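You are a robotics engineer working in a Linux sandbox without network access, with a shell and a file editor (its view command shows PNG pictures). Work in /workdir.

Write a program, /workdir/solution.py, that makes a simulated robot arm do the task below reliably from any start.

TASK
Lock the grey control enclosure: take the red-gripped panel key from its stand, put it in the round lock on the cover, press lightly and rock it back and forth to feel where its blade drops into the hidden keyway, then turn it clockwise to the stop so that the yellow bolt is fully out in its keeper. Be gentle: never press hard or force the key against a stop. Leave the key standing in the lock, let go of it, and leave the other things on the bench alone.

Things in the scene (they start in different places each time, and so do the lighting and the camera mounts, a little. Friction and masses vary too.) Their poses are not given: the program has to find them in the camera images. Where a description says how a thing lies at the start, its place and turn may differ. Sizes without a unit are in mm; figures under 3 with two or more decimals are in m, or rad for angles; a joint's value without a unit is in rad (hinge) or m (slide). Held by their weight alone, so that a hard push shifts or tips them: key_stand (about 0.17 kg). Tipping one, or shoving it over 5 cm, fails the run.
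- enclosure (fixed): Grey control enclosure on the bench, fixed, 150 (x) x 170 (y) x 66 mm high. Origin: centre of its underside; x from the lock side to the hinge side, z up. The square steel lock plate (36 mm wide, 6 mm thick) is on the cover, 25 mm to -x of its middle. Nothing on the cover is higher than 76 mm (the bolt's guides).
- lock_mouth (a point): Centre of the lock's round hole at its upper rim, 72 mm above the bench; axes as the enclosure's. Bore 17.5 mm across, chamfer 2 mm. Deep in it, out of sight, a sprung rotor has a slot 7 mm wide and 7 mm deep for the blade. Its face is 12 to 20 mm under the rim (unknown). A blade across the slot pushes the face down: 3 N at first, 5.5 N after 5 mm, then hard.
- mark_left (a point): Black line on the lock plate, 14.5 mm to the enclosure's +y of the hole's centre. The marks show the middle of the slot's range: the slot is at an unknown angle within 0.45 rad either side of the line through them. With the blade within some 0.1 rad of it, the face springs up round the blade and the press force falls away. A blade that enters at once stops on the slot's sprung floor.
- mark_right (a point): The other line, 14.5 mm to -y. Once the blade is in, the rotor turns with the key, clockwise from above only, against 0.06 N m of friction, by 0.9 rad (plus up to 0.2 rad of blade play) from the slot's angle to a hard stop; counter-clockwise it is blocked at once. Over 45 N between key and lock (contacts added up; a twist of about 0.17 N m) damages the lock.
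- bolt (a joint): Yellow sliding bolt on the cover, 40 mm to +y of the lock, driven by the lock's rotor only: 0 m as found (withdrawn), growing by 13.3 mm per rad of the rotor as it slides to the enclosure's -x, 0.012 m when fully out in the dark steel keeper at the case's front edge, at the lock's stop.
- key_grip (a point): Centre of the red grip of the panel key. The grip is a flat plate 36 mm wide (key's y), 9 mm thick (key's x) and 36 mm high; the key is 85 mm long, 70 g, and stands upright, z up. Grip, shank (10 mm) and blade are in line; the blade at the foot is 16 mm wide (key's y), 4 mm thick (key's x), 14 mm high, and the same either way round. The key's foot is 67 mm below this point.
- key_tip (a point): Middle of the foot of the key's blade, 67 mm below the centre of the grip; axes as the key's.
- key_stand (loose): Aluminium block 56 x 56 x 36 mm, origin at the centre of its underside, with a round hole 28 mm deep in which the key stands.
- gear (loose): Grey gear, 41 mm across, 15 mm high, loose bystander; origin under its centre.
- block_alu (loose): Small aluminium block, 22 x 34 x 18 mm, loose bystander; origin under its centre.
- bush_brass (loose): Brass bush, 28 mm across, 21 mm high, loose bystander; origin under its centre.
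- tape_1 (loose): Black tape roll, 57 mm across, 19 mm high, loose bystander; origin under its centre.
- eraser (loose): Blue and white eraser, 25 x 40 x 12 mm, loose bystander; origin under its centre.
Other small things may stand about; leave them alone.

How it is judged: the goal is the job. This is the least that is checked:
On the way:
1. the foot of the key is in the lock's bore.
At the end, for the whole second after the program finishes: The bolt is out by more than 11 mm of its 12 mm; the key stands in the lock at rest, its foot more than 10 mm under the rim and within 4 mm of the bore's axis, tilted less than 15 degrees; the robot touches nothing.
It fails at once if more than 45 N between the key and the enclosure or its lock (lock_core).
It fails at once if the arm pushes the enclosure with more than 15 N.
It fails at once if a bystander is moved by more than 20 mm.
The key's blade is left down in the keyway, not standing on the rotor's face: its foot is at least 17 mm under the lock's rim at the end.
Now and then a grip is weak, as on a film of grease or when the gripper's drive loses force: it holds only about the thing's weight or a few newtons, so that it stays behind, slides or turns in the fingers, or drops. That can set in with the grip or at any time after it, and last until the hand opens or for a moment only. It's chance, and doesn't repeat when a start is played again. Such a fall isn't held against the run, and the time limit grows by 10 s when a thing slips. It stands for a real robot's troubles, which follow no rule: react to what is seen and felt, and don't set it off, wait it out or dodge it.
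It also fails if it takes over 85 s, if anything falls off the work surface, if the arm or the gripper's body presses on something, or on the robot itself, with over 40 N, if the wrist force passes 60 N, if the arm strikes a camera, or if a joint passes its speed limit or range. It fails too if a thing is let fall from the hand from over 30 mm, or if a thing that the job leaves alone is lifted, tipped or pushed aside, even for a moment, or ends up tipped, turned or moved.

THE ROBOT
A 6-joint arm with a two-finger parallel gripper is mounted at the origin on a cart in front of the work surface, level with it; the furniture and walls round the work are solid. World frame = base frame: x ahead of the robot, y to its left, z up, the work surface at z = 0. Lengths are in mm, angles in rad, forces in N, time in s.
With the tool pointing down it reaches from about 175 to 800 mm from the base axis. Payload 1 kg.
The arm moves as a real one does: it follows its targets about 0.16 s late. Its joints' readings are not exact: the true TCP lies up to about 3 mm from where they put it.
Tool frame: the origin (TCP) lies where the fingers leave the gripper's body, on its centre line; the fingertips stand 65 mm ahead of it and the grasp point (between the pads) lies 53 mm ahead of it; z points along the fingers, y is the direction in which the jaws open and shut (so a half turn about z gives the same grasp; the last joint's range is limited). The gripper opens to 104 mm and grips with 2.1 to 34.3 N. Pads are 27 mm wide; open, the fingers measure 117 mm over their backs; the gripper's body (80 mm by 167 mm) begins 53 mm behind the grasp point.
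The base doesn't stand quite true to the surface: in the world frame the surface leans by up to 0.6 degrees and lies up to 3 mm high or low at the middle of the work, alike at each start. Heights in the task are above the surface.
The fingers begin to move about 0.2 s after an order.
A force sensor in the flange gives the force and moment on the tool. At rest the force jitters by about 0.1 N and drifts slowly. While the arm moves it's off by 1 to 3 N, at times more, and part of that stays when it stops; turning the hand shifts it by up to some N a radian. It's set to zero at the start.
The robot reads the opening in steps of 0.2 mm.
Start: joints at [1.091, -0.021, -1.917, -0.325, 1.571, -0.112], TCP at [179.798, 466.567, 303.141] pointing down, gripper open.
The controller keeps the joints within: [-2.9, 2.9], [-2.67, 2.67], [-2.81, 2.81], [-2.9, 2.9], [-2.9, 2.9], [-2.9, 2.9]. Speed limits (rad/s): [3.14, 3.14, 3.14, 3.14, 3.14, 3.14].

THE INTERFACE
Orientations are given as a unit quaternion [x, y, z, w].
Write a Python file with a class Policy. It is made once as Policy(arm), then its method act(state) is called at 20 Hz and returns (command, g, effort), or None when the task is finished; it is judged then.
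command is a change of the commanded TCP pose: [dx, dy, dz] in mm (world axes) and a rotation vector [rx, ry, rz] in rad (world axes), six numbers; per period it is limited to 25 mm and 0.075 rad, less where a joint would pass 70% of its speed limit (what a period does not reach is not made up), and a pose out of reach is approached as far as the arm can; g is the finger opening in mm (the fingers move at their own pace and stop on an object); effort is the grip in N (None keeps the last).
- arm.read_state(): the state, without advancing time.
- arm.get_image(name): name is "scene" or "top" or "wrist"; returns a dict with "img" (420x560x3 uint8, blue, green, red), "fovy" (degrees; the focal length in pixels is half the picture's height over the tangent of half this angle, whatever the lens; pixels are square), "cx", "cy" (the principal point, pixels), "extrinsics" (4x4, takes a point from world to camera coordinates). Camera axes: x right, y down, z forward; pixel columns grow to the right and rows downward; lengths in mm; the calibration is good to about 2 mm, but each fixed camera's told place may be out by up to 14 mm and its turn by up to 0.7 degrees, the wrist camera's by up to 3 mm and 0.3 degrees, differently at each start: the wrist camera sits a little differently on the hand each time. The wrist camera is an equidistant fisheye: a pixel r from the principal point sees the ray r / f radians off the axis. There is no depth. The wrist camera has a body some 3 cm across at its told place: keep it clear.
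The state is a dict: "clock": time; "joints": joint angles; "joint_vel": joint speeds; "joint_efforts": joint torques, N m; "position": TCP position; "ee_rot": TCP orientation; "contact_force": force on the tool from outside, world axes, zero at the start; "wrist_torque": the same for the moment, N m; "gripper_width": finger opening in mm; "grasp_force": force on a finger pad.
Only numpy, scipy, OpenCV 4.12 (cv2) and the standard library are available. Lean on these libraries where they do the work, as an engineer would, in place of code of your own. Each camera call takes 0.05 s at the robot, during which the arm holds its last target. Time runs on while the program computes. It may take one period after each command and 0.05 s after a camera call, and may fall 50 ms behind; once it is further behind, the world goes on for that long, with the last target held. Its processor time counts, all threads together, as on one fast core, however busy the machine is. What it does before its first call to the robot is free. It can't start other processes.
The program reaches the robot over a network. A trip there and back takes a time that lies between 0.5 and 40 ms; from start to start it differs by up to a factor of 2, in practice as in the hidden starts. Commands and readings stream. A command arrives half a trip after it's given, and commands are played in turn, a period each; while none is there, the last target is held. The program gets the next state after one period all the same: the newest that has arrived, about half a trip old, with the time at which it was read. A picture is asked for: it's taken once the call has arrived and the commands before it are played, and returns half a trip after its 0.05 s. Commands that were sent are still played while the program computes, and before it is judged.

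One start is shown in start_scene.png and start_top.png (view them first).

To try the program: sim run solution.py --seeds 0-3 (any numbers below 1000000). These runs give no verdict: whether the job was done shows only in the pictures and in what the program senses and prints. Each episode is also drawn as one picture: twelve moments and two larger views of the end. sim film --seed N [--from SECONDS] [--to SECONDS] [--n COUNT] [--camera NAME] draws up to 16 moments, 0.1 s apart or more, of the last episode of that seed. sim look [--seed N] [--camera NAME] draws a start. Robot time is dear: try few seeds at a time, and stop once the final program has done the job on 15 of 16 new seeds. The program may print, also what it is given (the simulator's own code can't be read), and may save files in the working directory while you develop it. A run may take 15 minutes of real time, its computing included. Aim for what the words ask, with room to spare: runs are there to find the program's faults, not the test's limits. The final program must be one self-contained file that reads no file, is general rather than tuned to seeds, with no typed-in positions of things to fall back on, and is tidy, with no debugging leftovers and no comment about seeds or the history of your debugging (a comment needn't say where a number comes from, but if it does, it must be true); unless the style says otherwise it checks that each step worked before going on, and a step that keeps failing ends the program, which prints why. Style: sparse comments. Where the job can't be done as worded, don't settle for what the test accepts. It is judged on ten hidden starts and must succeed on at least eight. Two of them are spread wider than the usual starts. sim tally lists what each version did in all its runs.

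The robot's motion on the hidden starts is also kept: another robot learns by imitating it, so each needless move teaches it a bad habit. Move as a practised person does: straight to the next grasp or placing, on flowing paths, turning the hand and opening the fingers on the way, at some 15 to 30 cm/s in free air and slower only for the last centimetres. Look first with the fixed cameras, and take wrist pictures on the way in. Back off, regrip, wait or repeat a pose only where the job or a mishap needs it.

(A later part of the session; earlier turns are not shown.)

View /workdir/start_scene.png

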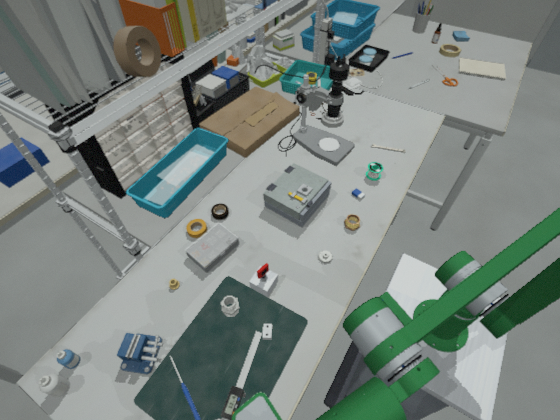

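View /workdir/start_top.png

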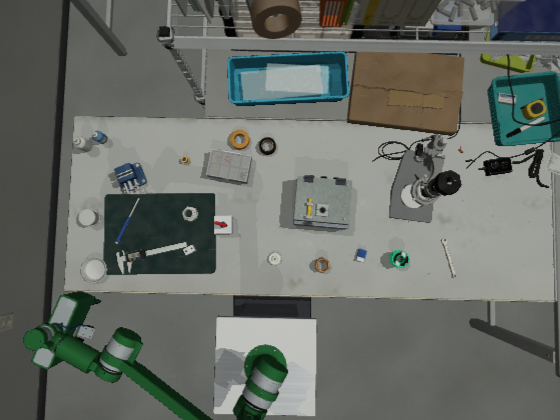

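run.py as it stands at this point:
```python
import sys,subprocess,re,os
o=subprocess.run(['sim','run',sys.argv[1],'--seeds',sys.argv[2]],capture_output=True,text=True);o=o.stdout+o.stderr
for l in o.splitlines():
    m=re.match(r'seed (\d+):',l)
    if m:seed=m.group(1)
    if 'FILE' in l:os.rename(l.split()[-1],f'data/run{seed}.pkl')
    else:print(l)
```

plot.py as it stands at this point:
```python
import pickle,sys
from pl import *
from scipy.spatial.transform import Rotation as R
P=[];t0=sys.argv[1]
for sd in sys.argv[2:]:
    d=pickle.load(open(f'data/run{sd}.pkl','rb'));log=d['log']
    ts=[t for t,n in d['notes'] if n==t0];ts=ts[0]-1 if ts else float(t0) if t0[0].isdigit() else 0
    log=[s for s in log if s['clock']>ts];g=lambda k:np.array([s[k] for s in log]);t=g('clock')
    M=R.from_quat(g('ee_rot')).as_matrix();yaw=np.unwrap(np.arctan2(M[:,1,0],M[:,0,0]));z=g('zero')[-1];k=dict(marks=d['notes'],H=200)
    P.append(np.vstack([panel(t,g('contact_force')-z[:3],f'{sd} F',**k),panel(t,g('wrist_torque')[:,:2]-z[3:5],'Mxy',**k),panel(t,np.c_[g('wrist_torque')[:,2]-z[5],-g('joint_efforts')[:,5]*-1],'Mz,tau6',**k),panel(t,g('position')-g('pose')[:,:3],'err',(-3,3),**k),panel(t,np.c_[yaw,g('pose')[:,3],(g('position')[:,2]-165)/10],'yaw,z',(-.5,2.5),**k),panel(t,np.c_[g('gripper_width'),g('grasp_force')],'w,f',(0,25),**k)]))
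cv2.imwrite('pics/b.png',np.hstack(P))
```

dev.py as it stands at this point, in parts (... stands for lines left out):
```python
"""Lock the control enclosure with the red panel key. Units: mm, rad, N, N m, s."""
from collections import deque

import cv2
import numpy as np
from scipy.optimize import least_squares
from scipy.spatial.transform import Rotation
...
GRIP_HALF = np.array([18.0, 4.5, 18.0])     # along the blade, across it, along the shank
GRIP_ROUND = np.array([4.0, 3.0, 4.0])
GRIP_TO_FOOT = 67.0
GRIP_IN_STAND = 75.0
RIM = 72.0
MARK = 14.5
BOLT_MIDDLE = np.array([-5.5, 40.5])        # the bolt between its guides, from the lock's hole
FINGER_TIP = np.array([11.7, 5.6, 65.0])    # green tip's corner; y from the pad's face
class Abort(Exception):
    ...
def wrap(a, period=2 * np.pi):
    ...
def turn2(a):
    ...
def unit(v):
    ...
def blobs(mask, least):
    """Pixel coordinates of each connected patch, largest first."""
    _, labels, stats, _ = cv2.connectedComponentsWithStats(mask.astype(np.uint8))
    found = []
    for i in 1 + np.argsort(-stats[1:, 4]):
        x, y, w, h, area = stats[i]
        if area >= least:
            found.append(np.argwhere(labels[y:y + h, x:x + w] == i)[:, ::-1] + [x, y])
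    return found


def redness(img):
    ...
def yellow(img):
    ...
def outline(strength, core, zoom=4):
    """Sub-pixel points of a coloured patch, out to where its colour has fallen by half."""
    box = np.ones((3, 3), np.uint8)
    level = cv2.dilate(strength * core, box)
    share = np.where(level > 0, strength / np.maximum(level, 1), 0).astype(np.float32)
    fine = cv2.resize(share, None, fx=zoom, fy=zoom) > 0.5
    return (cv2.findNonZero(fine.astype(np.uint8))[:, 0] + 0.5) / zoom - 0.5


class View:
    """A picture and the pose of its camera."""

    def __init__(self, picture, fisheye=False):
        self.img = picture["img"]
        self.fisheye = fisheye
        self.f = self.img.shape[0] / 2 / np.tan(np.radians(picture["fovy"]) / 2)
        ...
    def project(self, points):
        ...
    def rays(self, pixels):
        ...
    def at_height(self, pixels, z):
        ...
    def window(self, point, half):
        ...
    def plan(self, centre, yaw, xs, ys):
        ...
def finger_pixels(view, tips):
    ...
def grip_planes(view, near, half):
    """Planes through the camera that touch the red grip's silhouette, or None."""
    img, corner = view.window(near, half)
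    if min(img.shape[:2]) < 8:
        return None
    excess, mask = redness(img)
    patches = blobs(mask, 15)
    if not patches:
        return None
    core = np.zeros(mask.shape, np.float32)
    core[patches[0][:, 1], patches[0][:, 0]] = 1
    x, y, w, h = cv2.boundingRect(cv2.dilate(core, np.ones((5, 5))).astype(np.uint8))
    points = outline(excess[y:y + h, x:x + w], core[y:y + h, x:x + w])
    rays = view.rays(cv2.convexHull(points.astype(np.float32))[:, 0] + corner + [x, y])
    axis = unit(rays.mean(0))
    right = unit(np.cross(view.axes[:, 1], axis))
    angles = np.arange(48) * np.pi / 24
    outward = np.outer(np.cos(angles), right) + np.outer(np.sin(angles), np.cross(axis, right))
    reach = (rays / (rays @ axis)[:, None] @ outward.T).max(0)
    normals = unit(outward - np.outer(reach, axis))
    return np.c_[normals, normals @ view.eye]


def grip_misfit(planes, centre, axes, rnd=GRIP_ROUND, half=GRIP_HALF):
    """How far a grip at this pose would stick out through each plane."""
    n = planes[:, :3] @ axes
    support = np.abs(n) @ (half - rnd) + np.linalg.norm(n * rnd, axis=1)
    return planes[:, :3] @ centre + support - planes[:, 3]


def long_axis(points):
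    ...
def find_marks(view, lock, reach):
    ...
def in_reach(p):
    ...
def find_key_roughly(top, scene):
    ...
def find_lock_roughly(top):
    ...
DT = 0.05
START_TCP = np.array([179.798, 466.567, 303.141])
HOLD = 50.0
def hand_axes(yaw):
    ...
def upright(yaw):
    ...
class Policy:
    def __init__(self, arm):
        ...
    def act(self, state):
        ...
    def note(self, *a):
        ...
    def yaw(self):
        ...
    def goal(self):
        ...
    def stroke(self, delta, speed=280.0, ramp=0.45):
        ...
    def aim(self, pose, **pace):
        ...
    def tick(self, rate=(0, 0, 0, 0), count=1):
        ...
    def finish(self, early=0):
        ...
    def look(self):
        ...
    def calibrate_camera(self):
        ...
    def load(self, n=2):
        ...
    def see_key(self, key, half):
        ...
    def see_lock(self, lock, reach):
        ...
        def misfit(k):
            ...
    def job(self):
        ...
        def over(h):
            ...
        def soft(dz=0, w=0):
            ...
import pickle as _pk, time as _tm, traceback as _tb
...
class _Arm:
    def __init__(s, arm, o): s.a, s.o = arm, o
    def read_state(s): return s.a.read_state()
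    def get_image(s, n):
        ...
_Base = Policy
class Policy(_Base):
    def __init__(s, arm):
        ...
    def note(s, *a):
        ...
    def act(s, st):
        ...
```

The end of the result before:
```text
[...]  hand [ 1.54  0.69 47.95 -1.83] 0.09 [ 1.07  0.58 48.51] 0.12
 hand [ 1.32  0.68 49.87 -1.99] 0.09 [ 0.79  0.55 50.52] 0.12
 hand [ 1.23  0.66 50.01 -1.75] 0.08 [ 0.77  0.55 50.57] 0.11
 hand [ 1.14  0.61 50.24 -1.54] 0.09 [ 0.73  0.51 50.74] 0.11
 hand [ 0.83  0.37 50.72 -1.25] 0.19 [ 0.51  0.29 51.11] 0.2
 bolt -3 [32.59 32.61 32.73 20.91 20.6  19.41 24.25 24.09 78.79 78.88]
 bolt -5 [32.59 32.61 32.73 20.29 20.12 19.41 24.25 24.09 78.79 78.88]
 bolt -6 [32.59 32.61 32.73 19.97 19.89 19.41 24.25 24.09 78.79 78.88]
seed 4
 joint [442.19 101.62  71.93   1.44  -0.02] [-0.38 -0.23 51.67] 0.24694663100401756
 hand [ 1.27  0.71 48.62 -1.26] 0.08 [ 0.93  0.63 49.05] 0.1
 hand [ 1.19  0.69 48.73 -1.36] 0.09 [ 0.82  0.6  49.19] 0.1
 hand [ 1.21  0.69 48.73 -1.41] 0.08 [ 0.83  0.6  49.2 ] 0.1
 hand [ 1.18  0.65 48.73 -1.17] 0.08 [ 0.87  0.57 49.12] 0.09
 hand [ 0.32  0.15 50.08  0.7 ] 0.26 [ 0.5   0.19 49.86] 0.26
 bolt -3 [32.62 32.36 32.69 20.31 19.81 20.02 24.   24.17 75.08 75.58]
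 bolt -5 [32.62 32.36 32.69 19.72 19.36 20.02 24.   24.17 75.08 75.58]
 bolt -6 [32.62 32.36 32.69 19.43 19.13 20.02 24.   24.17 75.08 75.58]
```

```bash
cd /workdir; cat > solution.py <<'E'
"""Lock the control enclosure with the red panel key. Units: mm, rad, N, N m, s."""
import copy
from collections import deque

import cv2
import numpy as np
from scipy.optimize import least_squares
from scipy.spatial.transform import Rotation

cv2.setNumThreads(1)

DT = 0.05
LAG = 0.2
START_TCP = np.array([179.798, 466.567, 303.141])
WRIST_LIMIT = 2.87
FINGER_TIP = np.array([11.7, 5.6, 65.0])    # corner of a green tip; y counts from the pad's face
HOLD = 50.0                                 # the grip's centre ahead of the TCP
SENSOR_TO_FOOT = 0.19                       # m
FIRM = 25.0
LIGHT = 4.0                                 # the jaws give way before a twist can harm the lock

GRIP_HALF = np.array([18.0, 4.5, 18.0])     # along the blade, across it, along the shank
GRIP_ROUND = np.array([4.0, 3.0, 4.0])
GRIP_TO_FOOT = 67.0
GRIP_IN_STAND = 75.0
RIM = 72.0
MARK = 14.5
BOLT_MIDDLE = np.array([-5.5, 40.5])        # between its guides, from the lock's hole
BOLT_TRAVEL = 12.0
BOLT_PER_RAD = 13.3
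SLOT_RANGE = 0.45


class Abort(Exception):
    pass


class KeyLost(Exception):
    pass


def wrap(a, period=2 * np.pi):
    return (a + period / 2) % period - period / 2


def unit(v):
    return v / np.linalg.norm(v, axis=-1, keepdims=True)


def turn2(a):
    return np.array([[np.cos(a), -np.sin(a)], [np.sin(a), np.cos(a)]])


def turn3(order, angles):
    return Rotation.from_euler(order, angles).as_matrix()


def hand_axes(yaw):
    return turn3("xz", [np.pi, yaw])


def long_axis(points):
    along = np.linalg.svd(points - points.mean(0), full_matrices=False)[2][0]
    return np.arctan2(along[1], along[0])


def in_reach(p):
    return 175 < np.hypot(p[0], p[1]) < 800 and p[0] > 150


class View:
    """A picture and the pose of its camera."""

    def __init__(self, picture, fisheye=False):
        self.img = picture["img"]
        self.fisheye = fisheye
        self.f = self.img.shape[0] / 2 / np.tan(np.radians(picture["fovy"]) / 2)
        self.c = np.array([picture["cx"], picture["cy"]])
        pose = np.linalg.inv(picture["extrinsics"])
        self.axes, self.eye = pose[:3, :3], pose[:3, 3]

    def placed(self, axes, eye):
        other = copy.copy(self)
        other.axes, other.eye = axes, eye
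        return other

    def project(self, points):
        q = (points - self.eye) @ self.axes
        if self.fisheye:
            r = np.hypot(q[..., 0], q[..., 1]) + 1e-9
            scale = np.arctan2(r, q[..., 2]) / r
        else:
            scale = 1 / q[..., 2]
        return self.c + self.f * q[..., :2] * scale[..., None]

    def rays(self, pixels):
        x = (np.atleast_2d(pixels) - self.c) / self.f
        r = np.linalg.norm(x, axis=1, keepdims=True) + 1e-9
        angle = r if self.fisheye else np.arctan(r)
        return np.hstack([x / r * np.sin(angle), np.cos(angle)]) @ self.axes.T

    def at_height(self, pixels, z):
        d = self.rays(pixels)
        return self.eye + d * ((z - self.eye[2]) / d[:, 2:])

    def window(self, point, half):
        size = np.array(self.img.shape[1::-1])
        corner = np.clip(self.project(point).astype(int) - half, 0, size - 2 * half)
        return self.img[corner[1]:corner[1] + 2 * half, corner[0]:corner[0] + 2 * half], corner

    def plan(self, centre, yaw, xs, ys):
        """The picture resampled on a level grid, and that grid; columns follow xs, rows ys."""
        grid = np.stack(np.meshgrid(xs, ys), -1) @ turn2(yaw).T + centre[:2]
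        pixels = self.project(np.dstack([grid, np.full(grid.shape[:2], centre[2])]))
        return cv2.remap(self.img, pixels.astype(np.float32), None, cv2.INTER_LINEAR), grid


def blobs(mask, least):
    """Pixel coordinates of each connected patch, largest first."""
    _, labels, stats, _ = cv2.connectedComponentsWithStats(mask.astype(np.uint8))
    found = []
    for i in 1 + np.argsort(-stats[1:, 4]):
        x, y, w, h, area = stats[i]
        if area >= least:
            found.append(np.argwhere(labels[y:y + h, x:x + w] == i)[:, ::-1] + [x, y])
    return found


def red(img):
    b, g, r = cv2.split(img.astype(np.float32))
    excess = r - np.maximum(b, g)
    return excess, (excess > 0.36 * r) & (excess > 14) & (g - b < 0.25 * excess)


def green(img):
    b, g, r = cv2.split(img.astype(np.float32))
    excess = g - (b + r) / 2
    return excess, (excess > 0.14 * g) & (excess > 6)


def yellow(img):
    b, g, r = cv2.split(img.astype(np.float32))
    mask = cv2.inRange(cv2.cvtColor(img, cv2.COLOR_BGR2HSV), (15, 85, 40), (38, 255, 255))
    return (r + g) / 2 - b, mask > 0


def fill(excess, patch, zoom=4):
    """Sub-pixel points of a coloured patch, out to where its colour has fallen by half."""
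    low = np.maximum(patch.min(0) - 2, 0)
    high = patch.max(0) + 3
    excess = excess[low[1]:high[1], low[0]:high[0]]
    core = np.zeros_like(excess)
    core[patch[:, 1] - low[1], patch[:, 0] - low[0]] = 1
    level = cv2.dilate(excess * core, np.ones((3, 3), np.uint8))
    share = (level > 0) * excess / np.maximum(level, 1)
    fine = cv2.resize(share, None, fx=zoom, fy=zoom) > 0.5
    return (np.argwhere(fine)[:, ::-1] + 0.5) / zoom - 0.5 + low


def fingertip_pixel(view, tip):
    img, corner = view.window(tip, 16)
    excess, mask = green(img)
    patches = blobs(mask, 20)
    if not patches:
        raise Abort("the wrist camera does not show the fingertips")
    points = fill(excess, patches[0])
    return corner + points[points[:, 1] < points[:, 1].min() + 2.5].mean(0)


def grip_planes(view, near, half):
    """Planes through the camera that touch the red grip's silhouette, or None."""
    img, corner = view.window(near, half)
    excess, mask = red(img)
    patches = blobs(mask, 100)
    if not patches:
        return None
    rays = view.rays(cv2.convexHull(fill(excess, patches[0]).astype(np.float32))[:, 0] + corner)
    axis = unit(rays.mean(0))
    right = unit(np.cross(view.axes[:, 1], axis))
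    angles = np.arange(48) * np.pi / 24
    outward = np.outer(np.cos(angles), right) + np.outer(np.sin(angles), np.cross(axis, right))
    reach = (rays / (rays @ axis)[:, None] @ outward.T).max(0)
    normals = unit(outward - np.outer(reach, axis))
    return np.c_[normals, normals @ view.eye]


def grip_misfit(planes, centre, axes):
    """How far a grip at this pose would stick out through each plane."""
    n = planes[:, :3] @ axes
    support = np.abs(n) @ (GRIP_HALF - GRIP_ROUND) + np.linalg.norm(n * GRIP_ROUND, axis=1)
    return planes[:, :3] @ centre + support - planes[:, 3]


def find_key_roughly(top, scene):
    """(x, y, z, yaw) of the red patch on which the two fixed cameras agree best."""
    others = [scene.at_height(p.mean(0), GRIP_IN_STAND)[0] for p in blobs(red(scene.img)[1], 12)]
    found = []
    for patch in blobs(red(top.img)[1], 15):
        points = top.at_height(patch, GRIP_IN_STAND)
        centre = points.mean(0)
        if len(patch) < 130 and in_reach(centre):
            gap = min([np.linalg.norm(centre - p) for p in others] + [60.0])
            found.append((gap + abs(len(patch) - 40) / 5, np.r_[centre, long_axis(points[:, :2])]))
    if not found:
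        raise Abort("no key in the pictures")
    return min(found, key=lambda f: f[0])[1]


def find_key(view, guess):
    """(x, y, z, yaw) of the upright key's grip and the misfit, or None."""
    planes = grip_planes(view, guess[:3], 80)
    if planes is None:
        return None
    fit = least_squares(lambda k: np.r_[grip_misfit(planes, k[:3], turn3("z", k[3])),
                                        (k[2] - GRIP_IN_STAND) / 2], guess, method="lm")
    return fit.x, fit.fun.std()


def find_lock_roughly(top):
    """(x, y, z, yaw) of a dark hole in a bright plate beside a yellow bar."""
    mask = yellow(top.img)[1]
    best, best_score = None, 0.2
    for patch in blobs(cv2.dilate(mask.astype(np.uint8), np.ones((6, 6), np.uint8)), 60):
        points = top.at_height(patch[mask[patch[:, 1], patch[:, 0]]], RIM)[:, :2]
        if len(points) < 12 or not in_reach(points.mean(0)):
            continue
        axis = long_axis(points)
        length, width = np.ptp(points @ turn2(axis), axis=0)
        if not (20 < length < 70 and width < 18):
            continue
        for yaw in (axis, axis + np.pi):
            guess = np.r_[points.mean(0) - turn2(yaw) @ [3, BOLT_MIDDLE[1]], RIM]
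            img, grid = top.plan(guess, yaw, np.arange(-28.0, 29), np.arange(-24.0, 25))
            grey = img.mean(2).astype(np.float32)
            plate = np.min([np.roll(cv2.blur(grey, (3, 3)), shift, (0, 1))
                            for shift in ((13, 6), (-13, -6), (6, -13), (-6, 13))], 0)
            contrast = 1 - cv2.blur(grey, (9, 9)) / (plate + 1)
            _, score, _, (col, row) = cv2.minMaxLoc(contrast[16:-16, 16:-16])
            if score > best_score:
                best, best_score = np.r_[grid[row + 16, col + 16], RIM, wrap(yaw)], score
    if best is None:
        raise Abort("no lock in the pictures")
    return best


def find_lock(view, guess):
    """The lock's pose from its bolt, refined by the two marks; also whether those were seen."""
    span = np.arange(-60.0, 60.0)
    img, grid = view.plan(np.r_[guess[:2] + turn2(guess[3]) @ [5, 40], RIM], guess[3], span, span)
    parts = [grid[p[:, 1], p[:, 0]] for p in blobs(yellow(img)[1], 40)[:2]]
    if not parts or not 220 < len(parts[0]) < 450:
        return guess, False
    yaw = guess[3] + wrap(long_axis(np.vstack(parts)) - guess[3], np.pi)
    lock = np.r_[parts[0].mean(0) - turn2(yaw) @ BOLT_MIDDLE, RIM, yaw]

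    step = 0.25
    img, grid = view.plan(lock, yaw, np.arange(-5, 5, step), np.arange(-20, 20, step))
    grey = img.max(2).astype(np.float32) + 1
    dark = 1 - grey / cv2.morphologyEx(grey, cv2.MORPH_CLOSE, np.ones((1, 13), np.uint8))
    line = cv2.blur(dark, (3, 19))
    gap = int(2 * MARK / step)
    _, score, _, (col, row) = cv2.minMaxLoc(np.minimum(line[:-gap], line[gap:])[14:-14, 12:-12])
    if score < 0.25:
        return lock, False
    marks = []
    for r in (row + 14, row + 14 + gap):
        area = np.s_[r - 14:r + 15, col + 7:col + 18]
        weight = np.clip(dark[area] / line[r, col + 12] - 0.35, 0, 0.4)
        marks.append(np.average(grid[area].reshape(-1, 2), 0, weight.ravel()))
    if abs(np.linalg.norm(marks[1] - marks[0]) - 2 * MARK) > 1.2:
        return lock, False
    lock[:2] = np.mean(marks, 0)
    return lock, True


def bolt_end(view, lock):
    """How far the bolt's rear end lies along the enclosure's x from the hole."""
    img, corner = view.window(np.r_[lock[:2] + turn2(lock[3]) @ [24, 40], RIM], 36)
    excess, mask = yellow(img)
    if mask.sum() >= 10:
        pixels = fill(excess, np.argwhere(mask)[:, ::-1]) + corner
        upper, lower = [(view.at_height(pixels, z)[:, :2] - lock[:2]) @ turn2(lock[3])
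                        for z in (RIM, RIM - 4)]
        x = np.minimum(upper[:, 0], lower[:, 0])
        x = x[(np.abs(upper[:, 1] - 40) < 2.5) & (x < 40)]
        if len(x) >= 12:
            return np.sort(x)[-12:].mean()
    raise Abort("the bolt cannot be seen")


class Policy:
    """The job is a generator that yields one command a period."""

    def __init__(self, arm):
        self.arm = arm
        self.script = self.job()
        self.strokes = []
        self.opening, self.effort = 104.0, FIRM
        self.wrench = deque(maxlen=20)
        self.zero = np.zeros(6)
        self.camera_shift = np.zeros(3)

    def act(self, state):
        self.state = state
        self.tcp = np.asarray(state["position"])
        self.axes = Rotation.from_quat(state["ee_rot"]).as_matrix()
        self.width = state["gripper_width"]
        self.wrench.append(np.r_[state["contact_force"], state["wrist_torque"]])
        try:
            return next(self.script, None)
        except Abort as why:
            print("Stopped:", why)
            return None

    # Motion: the commanded (x, y, z, yaw) is a sum of overlapping smooth strokes.

    def goal(self):
        return self.pose + sum((sum(s) for s in self.strokes), np.zeros(4))

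    def stroke(self, delta, speed=280.0, ramp=0.45, spin=1.1):
        cruise = max(np.linalg.norm(delta[:3]) / speed, abs(delta[3]) / spin, ramp)
        shares = np.convolve(np.ones(round(cruise / DT)), np.hanning(round(ramp / DT) + 2)[1:-1])
        self.strokes.append(deque(np.outer(shares / shares.sum(), delta)))

    def aim(self, pose, **pace):
        self.stroke(pose - self.goal(), **pace)

    def brake(self):
        step = sum((s[0] for s in self.strokes), np.zeros(4))
        self.strokes = [deque(np.outer([0.7, 0.4, 0.15], step))]

    def tick(self, rate=(0, 0, 0, 0)):
        step = DT * np.array(rate, float) + sum((s.popleft() for s in self.strokes), np.zeros(4))
        self.strokes = [s for s in self.strokes if s]
        self.pose = self.pose + step
        yield np.r_[step[:3], 0, 0, step[3]], self.opening, self.effort

    def periods_left(self):
        return max([len(s) for s in self.strokes], default=0)

    def run(self, periods, step=None):
        for _ in range(periods):
            yield from (step or self.tick)()

    def finish(self, extra=0, step=None):
        yield from self.run(self.periods_left() + extra, step)

    def carry_tick(self):
        if self.width < 6:
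            raise KeyLost
        yield from self.tick()

    def comply(self, sink=0.0, spin=0.0):
        """One period in the lock, giving way to any side load on the key's foot."""
        moment = self.load(2)[3:5]
        side = np.array([-moment[1], moment[0]]) / SENSOR_TO_FOOT
        size = np.linalg.norm(side) + 1e-9
        give = side / size * np.clip(0.4 * (size - 0.6), 0, 3)
        if self.width < 6:
            raise KeyLost
        yield from self.tick((*give, -sink, spin))

    # Sensing

    def load(self, periods):
        return np.mean(list(self.wrench)[-periods:], 0) - self.zero

    def yaw_of(self, axes):
        return self.pose[3] + wrap(np.arctan2(axes[1, 0], axes[0, 0]) - self.pose[3])

    def foot_depth(self):
        return RIM - (self.tcp + self.axes @ self.foot)[2]

    def look(self):
        view = View(self.arm.get_image("wrist"), fisheye=True)
        return view.placed(view.axes, view.eye + view.axes @ self.camera_shift)

    def calibrate_camera(self):
        """Find where the wrist camera really sits from how it sees the open fingertips."""
        view = self.look()
        view = view.placed(self.axes.T @ view.axes, (view.eye - self.tcp) @ self.axes)
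        tips = (FINGER_TIP + [0, self.width / 2, 0]) * [[1, 1, 1], [1, -1, 1]]
        seen = np.array([fingertip_pixel(view, tip) for tip in tips])
        shift = least_squares(lambda s: np.r_[np.ravel(view.project(tips - s) - seen) / 0.4, s / 2],
                              np.zeros(3), method="lm").x
        self.camera_shift = shift @ view.axes
        self.mount = view.axes, view.eye + shift

    def key_in_hand(self, view):
        """(x, y, z, pitch) of the grip in the tool frame, or None."""
        start = np.array([0, 0, HOLD, 0])
        planes = grip_planes(view.placed(*self.mount), start[:3], 90)
        if planes is None:
            return None
        planes = planes[12:]    # a finger hides the first quarter of the silhouette
        fit = least_squares(lambda k: grip_misfit(planes, k[:3], turn3("y", k[3])), start, method="lm")
        return fit.x

    def slip(self, view):
        """How far the key has moved in the fingers since last time; self.foot follows it."""
        held = self.key_in_hand(view)
        if held is None:
            raise KeyLost
        change = held - self.held
        if abs(change[3]) < 0.035:
            change[3] = 0
        moved = np.hypot(change[2], 30 * change[3])
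        if moved > 1.0:
            self.held = self.held + change
            self.foot = self.foot + [change[0] + GRIP_TO_FOOT * change[3], 0, change[2]]
        return moved

    def bolt_out(self, view):
        return self.bolt_home - bolt_end(view, self.lock)

    # The job

    def job(self):
        self.pose = np.r_[START_TCP, np.arctan2(self.axes[1, 0], self.axes[0, 0])]
        top, scene = View(self.arm.get_image("top")), View(self.arm.get_image("scene"))
        self.calibrate_camera()
        rough, self.lock = find_key_roughly(top, scene), find_lock_roughly(top)
        rough[3] = np.pi / 2 + wrap(rough[3] - np.pi / 2, np.pi)
        key = yield from self.reach_key(rough)
        self.lock[:2] += key[:2] - rough[:2]    # both share the top camera's error
        try:
            yield from self.take_key(key)
            yield from self.insert_key()
            yield from self.work_lock()
        except KeyLost:
            raise Abort("the key fell from the hand")

    def reach_key(self, key):
        above = np.array([0, 0, HOLD, 0])
        self.aim(key + [0, 0, 165, 0])
        yield from self.finish(-8)
        self.aim(key + above, speed=115, ramp=0.4)
        yield from self.run(7)
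        for opening, periods in ((56.0, 9), (26.0, 0)):
            found = find_key(self.look(), key)
            if found is None:
                raise Abort("the wrist camera does not show the key")
            key, misfit = found
            self.aim(key + above, ramp=0.25)
            self.opening = opening
            yield from self.run(periods)
        if misfit > 0.8:
            raise Abort("the red thing under the hand is not an upright key")
        yield from self.finish()
        return key

    def close(self, effort):
        self.opening, self.effort = 0.0, effort
        for _ in range(20):
            yield from self.tick()
            if self.width < 10 and self.state["grasp_force"] > 0.4 * effort:
                break
        if not 7.5 < self.width < 11.5:
            raise KeyLost

    def open(self):
        self.opening = 28.0
        for _ in range(20):
            yield from self.tick()
            if self.width > 22:
                return
        raise Abort("the fingers do not open")

    def take_key(self, key):
        for attempt in range(4):
            yield from self.close(FIRM)
            view = self.look()
            if attempt == 0:
                self.held = self.key_in_hand(view)
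                self.foot = (key[:3] - self.tcp) @ self.axes * [1, 0, 1] + [0, 0, GRIP_TO_FOOT]
            else:
                self.slip(view)
            before = self.foot[2]
            self.stroke(np.array([0, 0, 115.0, 0]), speed=190, ramp=0.35)
            yield from self.run(8)
            if self.width > 6 and self.slip(self.look()) < 3:
                return
            print("The key slipped on leaving its stand; gripping it again.")
            self.brake()
            self.aim(key + [0, 0, HOLD + self.foot[2] - before, 0], speed=120, ramp=0.2)
            while self.strokes and self.width > 6 and self.foot_depth() < RIM - 14:
                yield from self.tick()
            yield from self.open()
            self.aim(key + [0, 0, HOLD, 0], speed=120, ramp=0.25)
            yield from self.finish(1)
        raise Abort("the key keeps slipping out of the fingers")

    def over_lock(self, height, aside=0.0):
        """The hand's pose that puts the foot over the hole, the blade in line with the marks."""
        yaw = min(self.lock[3] + np.pi / 2, self.yaw_limit(self.lock))
        return np.r_[self.lock[:3] + [0, 0, height] - hand_axes(yaw) @ (self.foot + [0, aside, 0]), yaw]

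    def yaw_limit(self, point):
        """The most counter-clockwise yaw that the last joint allows over this point."""
        swing = np.arctan2(point[1], point[0]) - np.arctan2(self.tcp[1], self.tcp[0])
        return self.yaw_of(self.axes) + self.state["joints"][5] + WRIST_LIMIT + swing

    def insert_key(self):
        # Held a little aside, the blade does not hide the far mark from the camera.
        self.aim(self.over_lock(62, aside=5))
        yield from self.finish(-7, self.carry_tick)
        for attempt in range(4):
            self.aim(self.over_lock(8, aside=5), speed=55, ramp=0.35)
            yield from self.run(7, self.carry_tick)
            for aside, periods in ((5, 7), (0, 0)):
                view = self.look()
                slid = self.slip(view)
                self.lock, marked = find_lock(view, self.lock)
                self.aim(self.over_lock(8, aside), ramp=0.2)
                yield from self.run(periods, self.carry_tick)
            if marked and slid < 3:
                self.bolt_home = bolt_end(view, self.lock)
                yield from self.finish(-3, self.carry_tick)
                if (yield from self.enter_bore()):
                    return
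            self.brake()
            self.aim(self.over_lock(55 + 4 * attempt, aside=5), speed=150, ramp=0.25)
            yield from self.finish(0, self.carry_tick)
        raise Abort("the key does not go into the lock")

    def enter_bore(self):
        while self.foot_depth() < -4.5:
            if self.width < 6:
                raise KeyLost
            yield from self.tick((0, 0, -10, 0))
        self.zero = np.mean(list(self.wrench)[-6:], 0)
        for _ in range(70):
            if self.foot_depth() > 7:
                self.slip(self.look())
                return self.foot_depth() > 5
            yield from self.comply(sink=10 * np.clip(1.3 - self.load(2)[2] / 2.5, -1, 1))
        return False

    def work_lock(self):
        self.effort = LIGHT
        seated = False
        for _ in range(5):
            if not seated:
                seated = (yield from self.press()) and (yield from self.rock())
            if seated:
                yield from self.seat()
                out = yield from self.turn()
                seated = out > 0.8
                if out > BOLT_TRAVEL - 0.6:
                    yield from self.let_go()
                    return
            print("The lock has not turned to its stop yet; gripping the key again.")
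            yield from self.regrip()
        raise Abort("the lock does not turn to its stop")

    def press(self):
        """Go down until the rotor's spring is felt."""
        for _ in range(70):
            if self.load(2)[2] > 2.0 or self.foot_depth() > 31:
                break
            yield from self.comply(sink=10)
        felt = self.foot_depth() <= 31
        yield from self.run(4, self.comply)
        return self.slip(self.look()) < 2.5 and felt

    def rock(self):
        """Rock until the blade is in the slot. Clockwise comes first: no stop is near that way."""
        middle = self.lock[3] + np.pi / 2
        ends = middle - SLOT_RANGE - 0.1, min(middle + SLOT_RANGE, self.yaw_limit(self.tcp))
        pressed, twist = self.load(3)[2], self.load(8)[5]
        for way, end in zip((-1, 1), ends):
            while way * (end - self.pose[3]) > 0:
                load = self.load(3)
                pressed = max(pressed, self.load(8)[2])
                if load[2] < min(pressed - 2.0, 1.8):
                    return True
                if way * (twist - load[5]) > 0.045:
                    if way > 0:
                        self.stroke(np.array([0, 0, 0, -0.12]), ramp=0.1)
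                    return True
                far_side = way > 0 and self.pose[3] < middle - 0.1
                yield from self.comply(spin=way * (0.55 if far_side else 0.35))
            yield from self.run(3, self.comply)
            view = self.look()
            if self.bolt_out(view) > 0.8 or self.load(3)[2] < min(pressed - 2.0, 1.8):
                return True
            if self.slip(view) > 2.5:
                break
        return False

    def seat(self):
        """Lower the blade to the slot's floor and rest it there without pressing."""
        for _ in range(22):
            if self.load(2)[2] > 2.0:
                break
            yield from self.comply(sink=8)
        self.stroke(np.array([0, 0, self.tcp[2] + 0.8 - self.pose[2], 0]), ramp=0.15)

    def turn(self):
        """Turn clockwise to the stop, ease off, and return how far the bolt is out."""
        free = self.load(8)[5]
        stop, out, speed = self.pose[3] - BOLT_TRAVEL / BOLT_PER_RAD, None, 0.0
        for _ in range(4):
            view = self.look()
            previous, out = out, self.bolt_out(view)
            if previous is not None and out < previous + 0.3:
                break
            stop = self.yaw_of(view.axes @ self.mount[0].T) - (BOLT_TRAVEL - out) / BOLT_PER_RAD
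            last = self.pose[3] - stop < 0.55
            while self.pose[3] > stop + (0.07 if last else 0.2):
                if self.load(2)[5] - free > 0.11 or self.width > 10:
                    break
                speed = min(speed + 0.12, 0.5, 0.1 + 3 * (self.pose[3] - stop - 0.07))
                yield from self.comply(spin=-speed)
            else:
                if not last:
                    continue
                sliding = self.load(10)[5]
                while self.pose[3] > stop - 0.15 and self.load(4)[5] < sliding + 0.025 and self.width < 10:
                    yield from self.comply(spin=-0.09)
            break
        self.stroke(np.array([0, 0, 0, 0.12]), ramp=0.15, spin=0.8)
        yield from self.finish(0, self.comply)
        return self.bolt_out(self.look())

    def regrip(self):
        yield from self.open()
        yield from self.run(3)
        self.slip(self.look())
        self.stroke(np.array([0, 0, HOLD + GRIP_TO_FOOT - self.foot[2], 0]), speed=60, ramp=0.2)
        yield from self.finish(2)
        self.zero = np.mean(list(self.wrench)[-3:], 0)
        yield from self.close(LIGHT)
        self.slip(self.look())

    def let_go(self):
        yield from self.open()
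        self.stroke(np.array([0, 0, 70.0, 0]), speed=160, ramp=0.3)
        yield from self.finish(2)
        view = self.look()
        print("Bolt out by %.1f mm." % self.bolt_out(view))
E
cat >> dbg.py <<'E'

def _trace(name):
    f = getattr(_Base, name)
    def g(s, *a, **k):
        s.note(name + '>', *( [s.foot_depth(), s.yaw_of(s.axes) - s.lock[3] - np.pi / 2] if hasattr(s, 'foot') else []))
        r = yield from f(s, *a, **k)
        if r is not None: s.note('', name, '=', r)
        return r
    setattr(Policy, name, g)
for _n in 'take_key insert_key enter_bore press rock seat turn regrip let_go'.split(): _trace(_n)
def _call(name):
    f = getattr(_Base, name)
    def g(s, *a, **k):
        r = f(s, *a, **k)
        if name == 'slip':
            if r > .6: s.note('', name, r, s.foot)
        else:
            y = s.yaw_of(a[0].axes @ s.mount[0].T) - s.lock[3] - np.pi / 2
            s.note('', name, r, 'yaw', y, 'stop', y - (12 - r) / 13.3)
        return r
    setattr(Policy, name, g)
_call('slip'); _call('bolt_out')
def _fn(name):
    f = globals()[name]
    def g(*a):
        r = f(*a); print('    ', name, r, 'eye', a[0].eye); return r
    globals()[name] = g
_fn('find_key'); _fn('find_lock')
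E
cat solution.py dbg.py > dev.py; python3 run.py dev.py 5-8; python3 plot.py 'enter_bore>' 5 6 7
```

View /workdir/pics/b.png

```text
seed 5: ran (20.42 s)
  peaks (forces smoothed over 0.04 s; joint_speed as a share of its limit): {'wrist_N': 2.95, 'joint_speed': 0.37}
  printed:
         find_key (array([428.24, 121.04,  71.49,   2.01]), np.float64(0.3753117736573967)) eye [414.04 211.19 318.62]
         find_key (array([428.13, 121.6 ,  72.66,   2.03]), np.float64(0.19989835197975733)) eye [417.72 200.08 267.76]
    3.17 take_key>
    3.92 insert_key> 47.165 0.292
         find_lock (array([ 468.97, -216.43,   72.  ,    0.16]), True) eye [ 470.14 -127.63  329.8 ]
         find_lock (array([ 468.82, -216.33,   72.  ,    0.16]), True) eye [ 474.03 -137.64  314.56]
    6.48 enter_bore> -16.101 -0.003
    8.13  enter_bore = True
    8.13 press> 7.026 -0.002
    9.74  press = True
    9.74 rock> 20.682 -0.001
    11.54  bolt_out 0.326 yaw -0.548 stop -1.426
    13.00  rock = True
    13.00 seat> 23.301 0.043
    13.85 turn> 26.783 0.102
    13.85  bolt_out -0.14 yaw 0.102 stop -0.811
    15.45  bolt_out 7.379 yaw -0.564 stop -0.912
    17.91  bolt_out 12.564 yaw -0.924 stop -0.881
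    17.91  turn = 12.564
    17.91 let_go> 26.294 -0.924
    19.06  bolt_out 12.72 yaw -0.859 stop -0.805
    Bolt out by 12.7 mm.
seed 6: ran (29.05 s)
  peaks (forces smoothed over 0.04 s; joint_speed as a share of its limit): {'wrist_N': 3.98, 'joint_speed': 0.45}
  printed:
         find_key (array([468.02, 126.75,  72.34,   2.43]), np.float64(0.278676319771881)) eye [411.68 203.98 315.6 ]
         find_key (array([467.99, 126.92,  72.59,   2.44]), np.float64(0.21672212717765502)) eye [422.71 193.61 265.02]
    3.24 take_key>
    4.05 insert_key> 48.729 0.941
         find_lock (array([ 503.63, -136.2 ,   72.  ,   -0.08]), True) eye [528.06 -50.34 326.52]
         find_lock (array([ 503.63, -136.25,   72.  ,   -0.08]), True) eye [529.58 -59.59 311.07]
    6.38 enter_bore> -16.517 -0.003
    8.07  enter_bore = True
    8.07 press> 7.443 -0.002
    10.13  slip 3.3 [  0.05   0.   114.07]
    10.13  press = False
    The lock has not turned to its stop yet; gripping the key again.
    10.13 regrip> 23.068 -0.002
    10.64  slip 3.215 [  0.1    0.   110.86]
    11.51  slip 6.859 [  0.29   0.   117.72]
    11.51 press> 21.383 -0.002
    12.27  slip 1.662 [  1.9    0.   118.94]
    12.27  press = True
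    12.27 rock> 25.874 -0.002
    12.93  rock = True
    12.93 seat> 26.601 -0.154
    12.93 turn> 26.601 -0.154
    12.93  bolt_out -0.179 yaw -0.157 stop -1.072
    14.64  bolt_out 6.513 yaw -0.81 stop -1.223
    14.64  turn = 6.513
    The lock has not turned to its stop yet; gripping the key again.
    14.64 regrip> 26.821 -0.813
    15.16  slip 16.006 [ 35.37   0.   112.6 ]
    16.02  slip 17.53 [ -0.59   0.   119.05]
    16.02 seat> 21.582 -0.752
    17.07 turn> 27.613 -0.751
    17.07  bolt_out 6.536 yaw -0.751 stop -1.162
    19.68  bolt_out 11.297 yaw -1.155 stop -1.208
    19.68  turn = 11.297
    The lock has not turned to its stop yet; gripping the key again.
    19.68 regrip> 26.798 -1.159
    20.19  slip 6.55 [ -1.35   0.   112.66]
    21.05  slip 5.475 [ -1.69   0.   117.97]
    21.05 seat> 21.444 -1.092
    21.61 turn> 22.203 -1.089
    21.61  bolt_out 11.266 yaw -1.089 stop -1.144
    23.12  bolt_out 11.303 yaw -1.145 stop -1.197
    23.12  turn = 11.303
    The lock has not turned to its stop yet; gripping the key again.
    23.12 regrip> 21.569 -1.148
    24.49 seat> 21.932 -1.08
    24.75 turn> 22.153 -1.077
    24.75  bolt_out 11.314 yaw -1.076 stop -1.128
    26.32  bolt_out 11.287 yaw -1.137 stop -1.191
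    26.32  turn = 11.287
    The lock has not turned to its stop yet; gripping the key again.
    26.32 regrip> 21.849 -1.141
    Stopped: the lock does not turn to its stop
seed 7: ran (20.16 s)
  peaks (forces smoothed over 0.04 s; joint_speed as a share of its limit): {'wrist_N': 3.69, 'joint_speed': 0.39}
  printed:
         find_key (array([521.25, 133.38,  71.67,   0.95]), np.float64(0.29962846234250257)) eye [577.25 192.4  316.17]
         find_key (array([521.55, 133.64,  72.7 ,   0.95]), np.float64(0.22374773441033505)) eye [587.65 183.81 266.01]
    3.32 take_key>
    4.08 insert_key> 47.324 -0.465
         find_lock (array([447.85, -41.54,  72.  ,  -0.16]), True) eye [486.73  39.56 328.25]
         find_lock (array([447.83, -41.38,  72.  ,  -0.16]), True) eye [480.4   33.3  312.21]
    6.13 enter_bore> -16.083 -0.003
    7.78  enter_bore = True
    7.78 press> 7.025 -0.002
    9.64  press = True
    9.64 rock> 23.418 -0.002
    11.44  bolt_out 0.18 yaw -0.548 stop -1.437
    13.10  rock = True
    13.10 seat> 25.936 0.116
    13.80 turn> 28.608 0.168
    13.80  bolt_out -0.086 yaw 0.168 stop -0.741
    15.40  bolt_out 7.414 yaw -0.491 stop -0.836
    17.65  bolt_out 12.22 yaw -0.828 stop -0.811
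    17.65  turn = 12.22
    17.65 let_go> 27.651 -0.831
    18.81  bolt_out 12.472 yaw -0.767 stop -0.732
    Bolt out by 12.5 mm.
seed 8: ran (18.01 s)
  peaks (forces smoothed over 0.04 s; joint_speed as a share of its limit): {'wrist_N': 3.16, 'joint_speed': 0.25}
  printed:
         find_key (array([476.68, 121.99,  71.21,   1.16]), np.float64(0.35112523095503084)) eye [521.86 188.16 315.83]
         find_key (array([476.49, 122.79,  71.95,   1.16]), np.float64(0.2803715610001796)) eye [531.67 182.69 265.34]
    3.27 take_key>
    4.03 insert_key> 47.977 -0.155
         find_lock (array([ 445.04, -167.9 ,   72.  ,   -0.25]), True) eye [484.18 -86.69 327.45]
         find_lock (array([ 445.  , -167.25,   72.  ,   -0.25]), True) eye [483.71 -95.45 311.91]
    6.43 enter_bore> -16.074 -0.003
    8.13  enter_bore = True
    8.13 press> 7.364 -0.002
    9.74  press = True
    9.74 rock> 21.156 -0.004
    10.34  rock = True
    10.34 seat> 23.895 -0.145
    11.09 turn> 26.409 -0.195
    11.09  bolt_out 0.15 yaw -0.195 stop -1.086
    12.65  bolt_out 5.605 yaw -0.826 stop -1.307
    15.50  bolt_out 12.555 yaw -1.332 stop -1.29
    15.50  turn = 12.555
    15.50 let_go> 25.461 -1.332
    16.66  bolt_out 12.766 yaw -1.268 stop -1.21
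    Bolt out by 12.8 mm.
seed 5 drawn, picture: /workdir/pics/film_29_5.png
seed 6 drawn, picture: /workdir/pics/film_29_6.png
seed 7 drawn, picture: /workdir/pics/film_29_7.png
seed 8 drawn, picture: /workdir/pics/film_29_8.png
4 run
```

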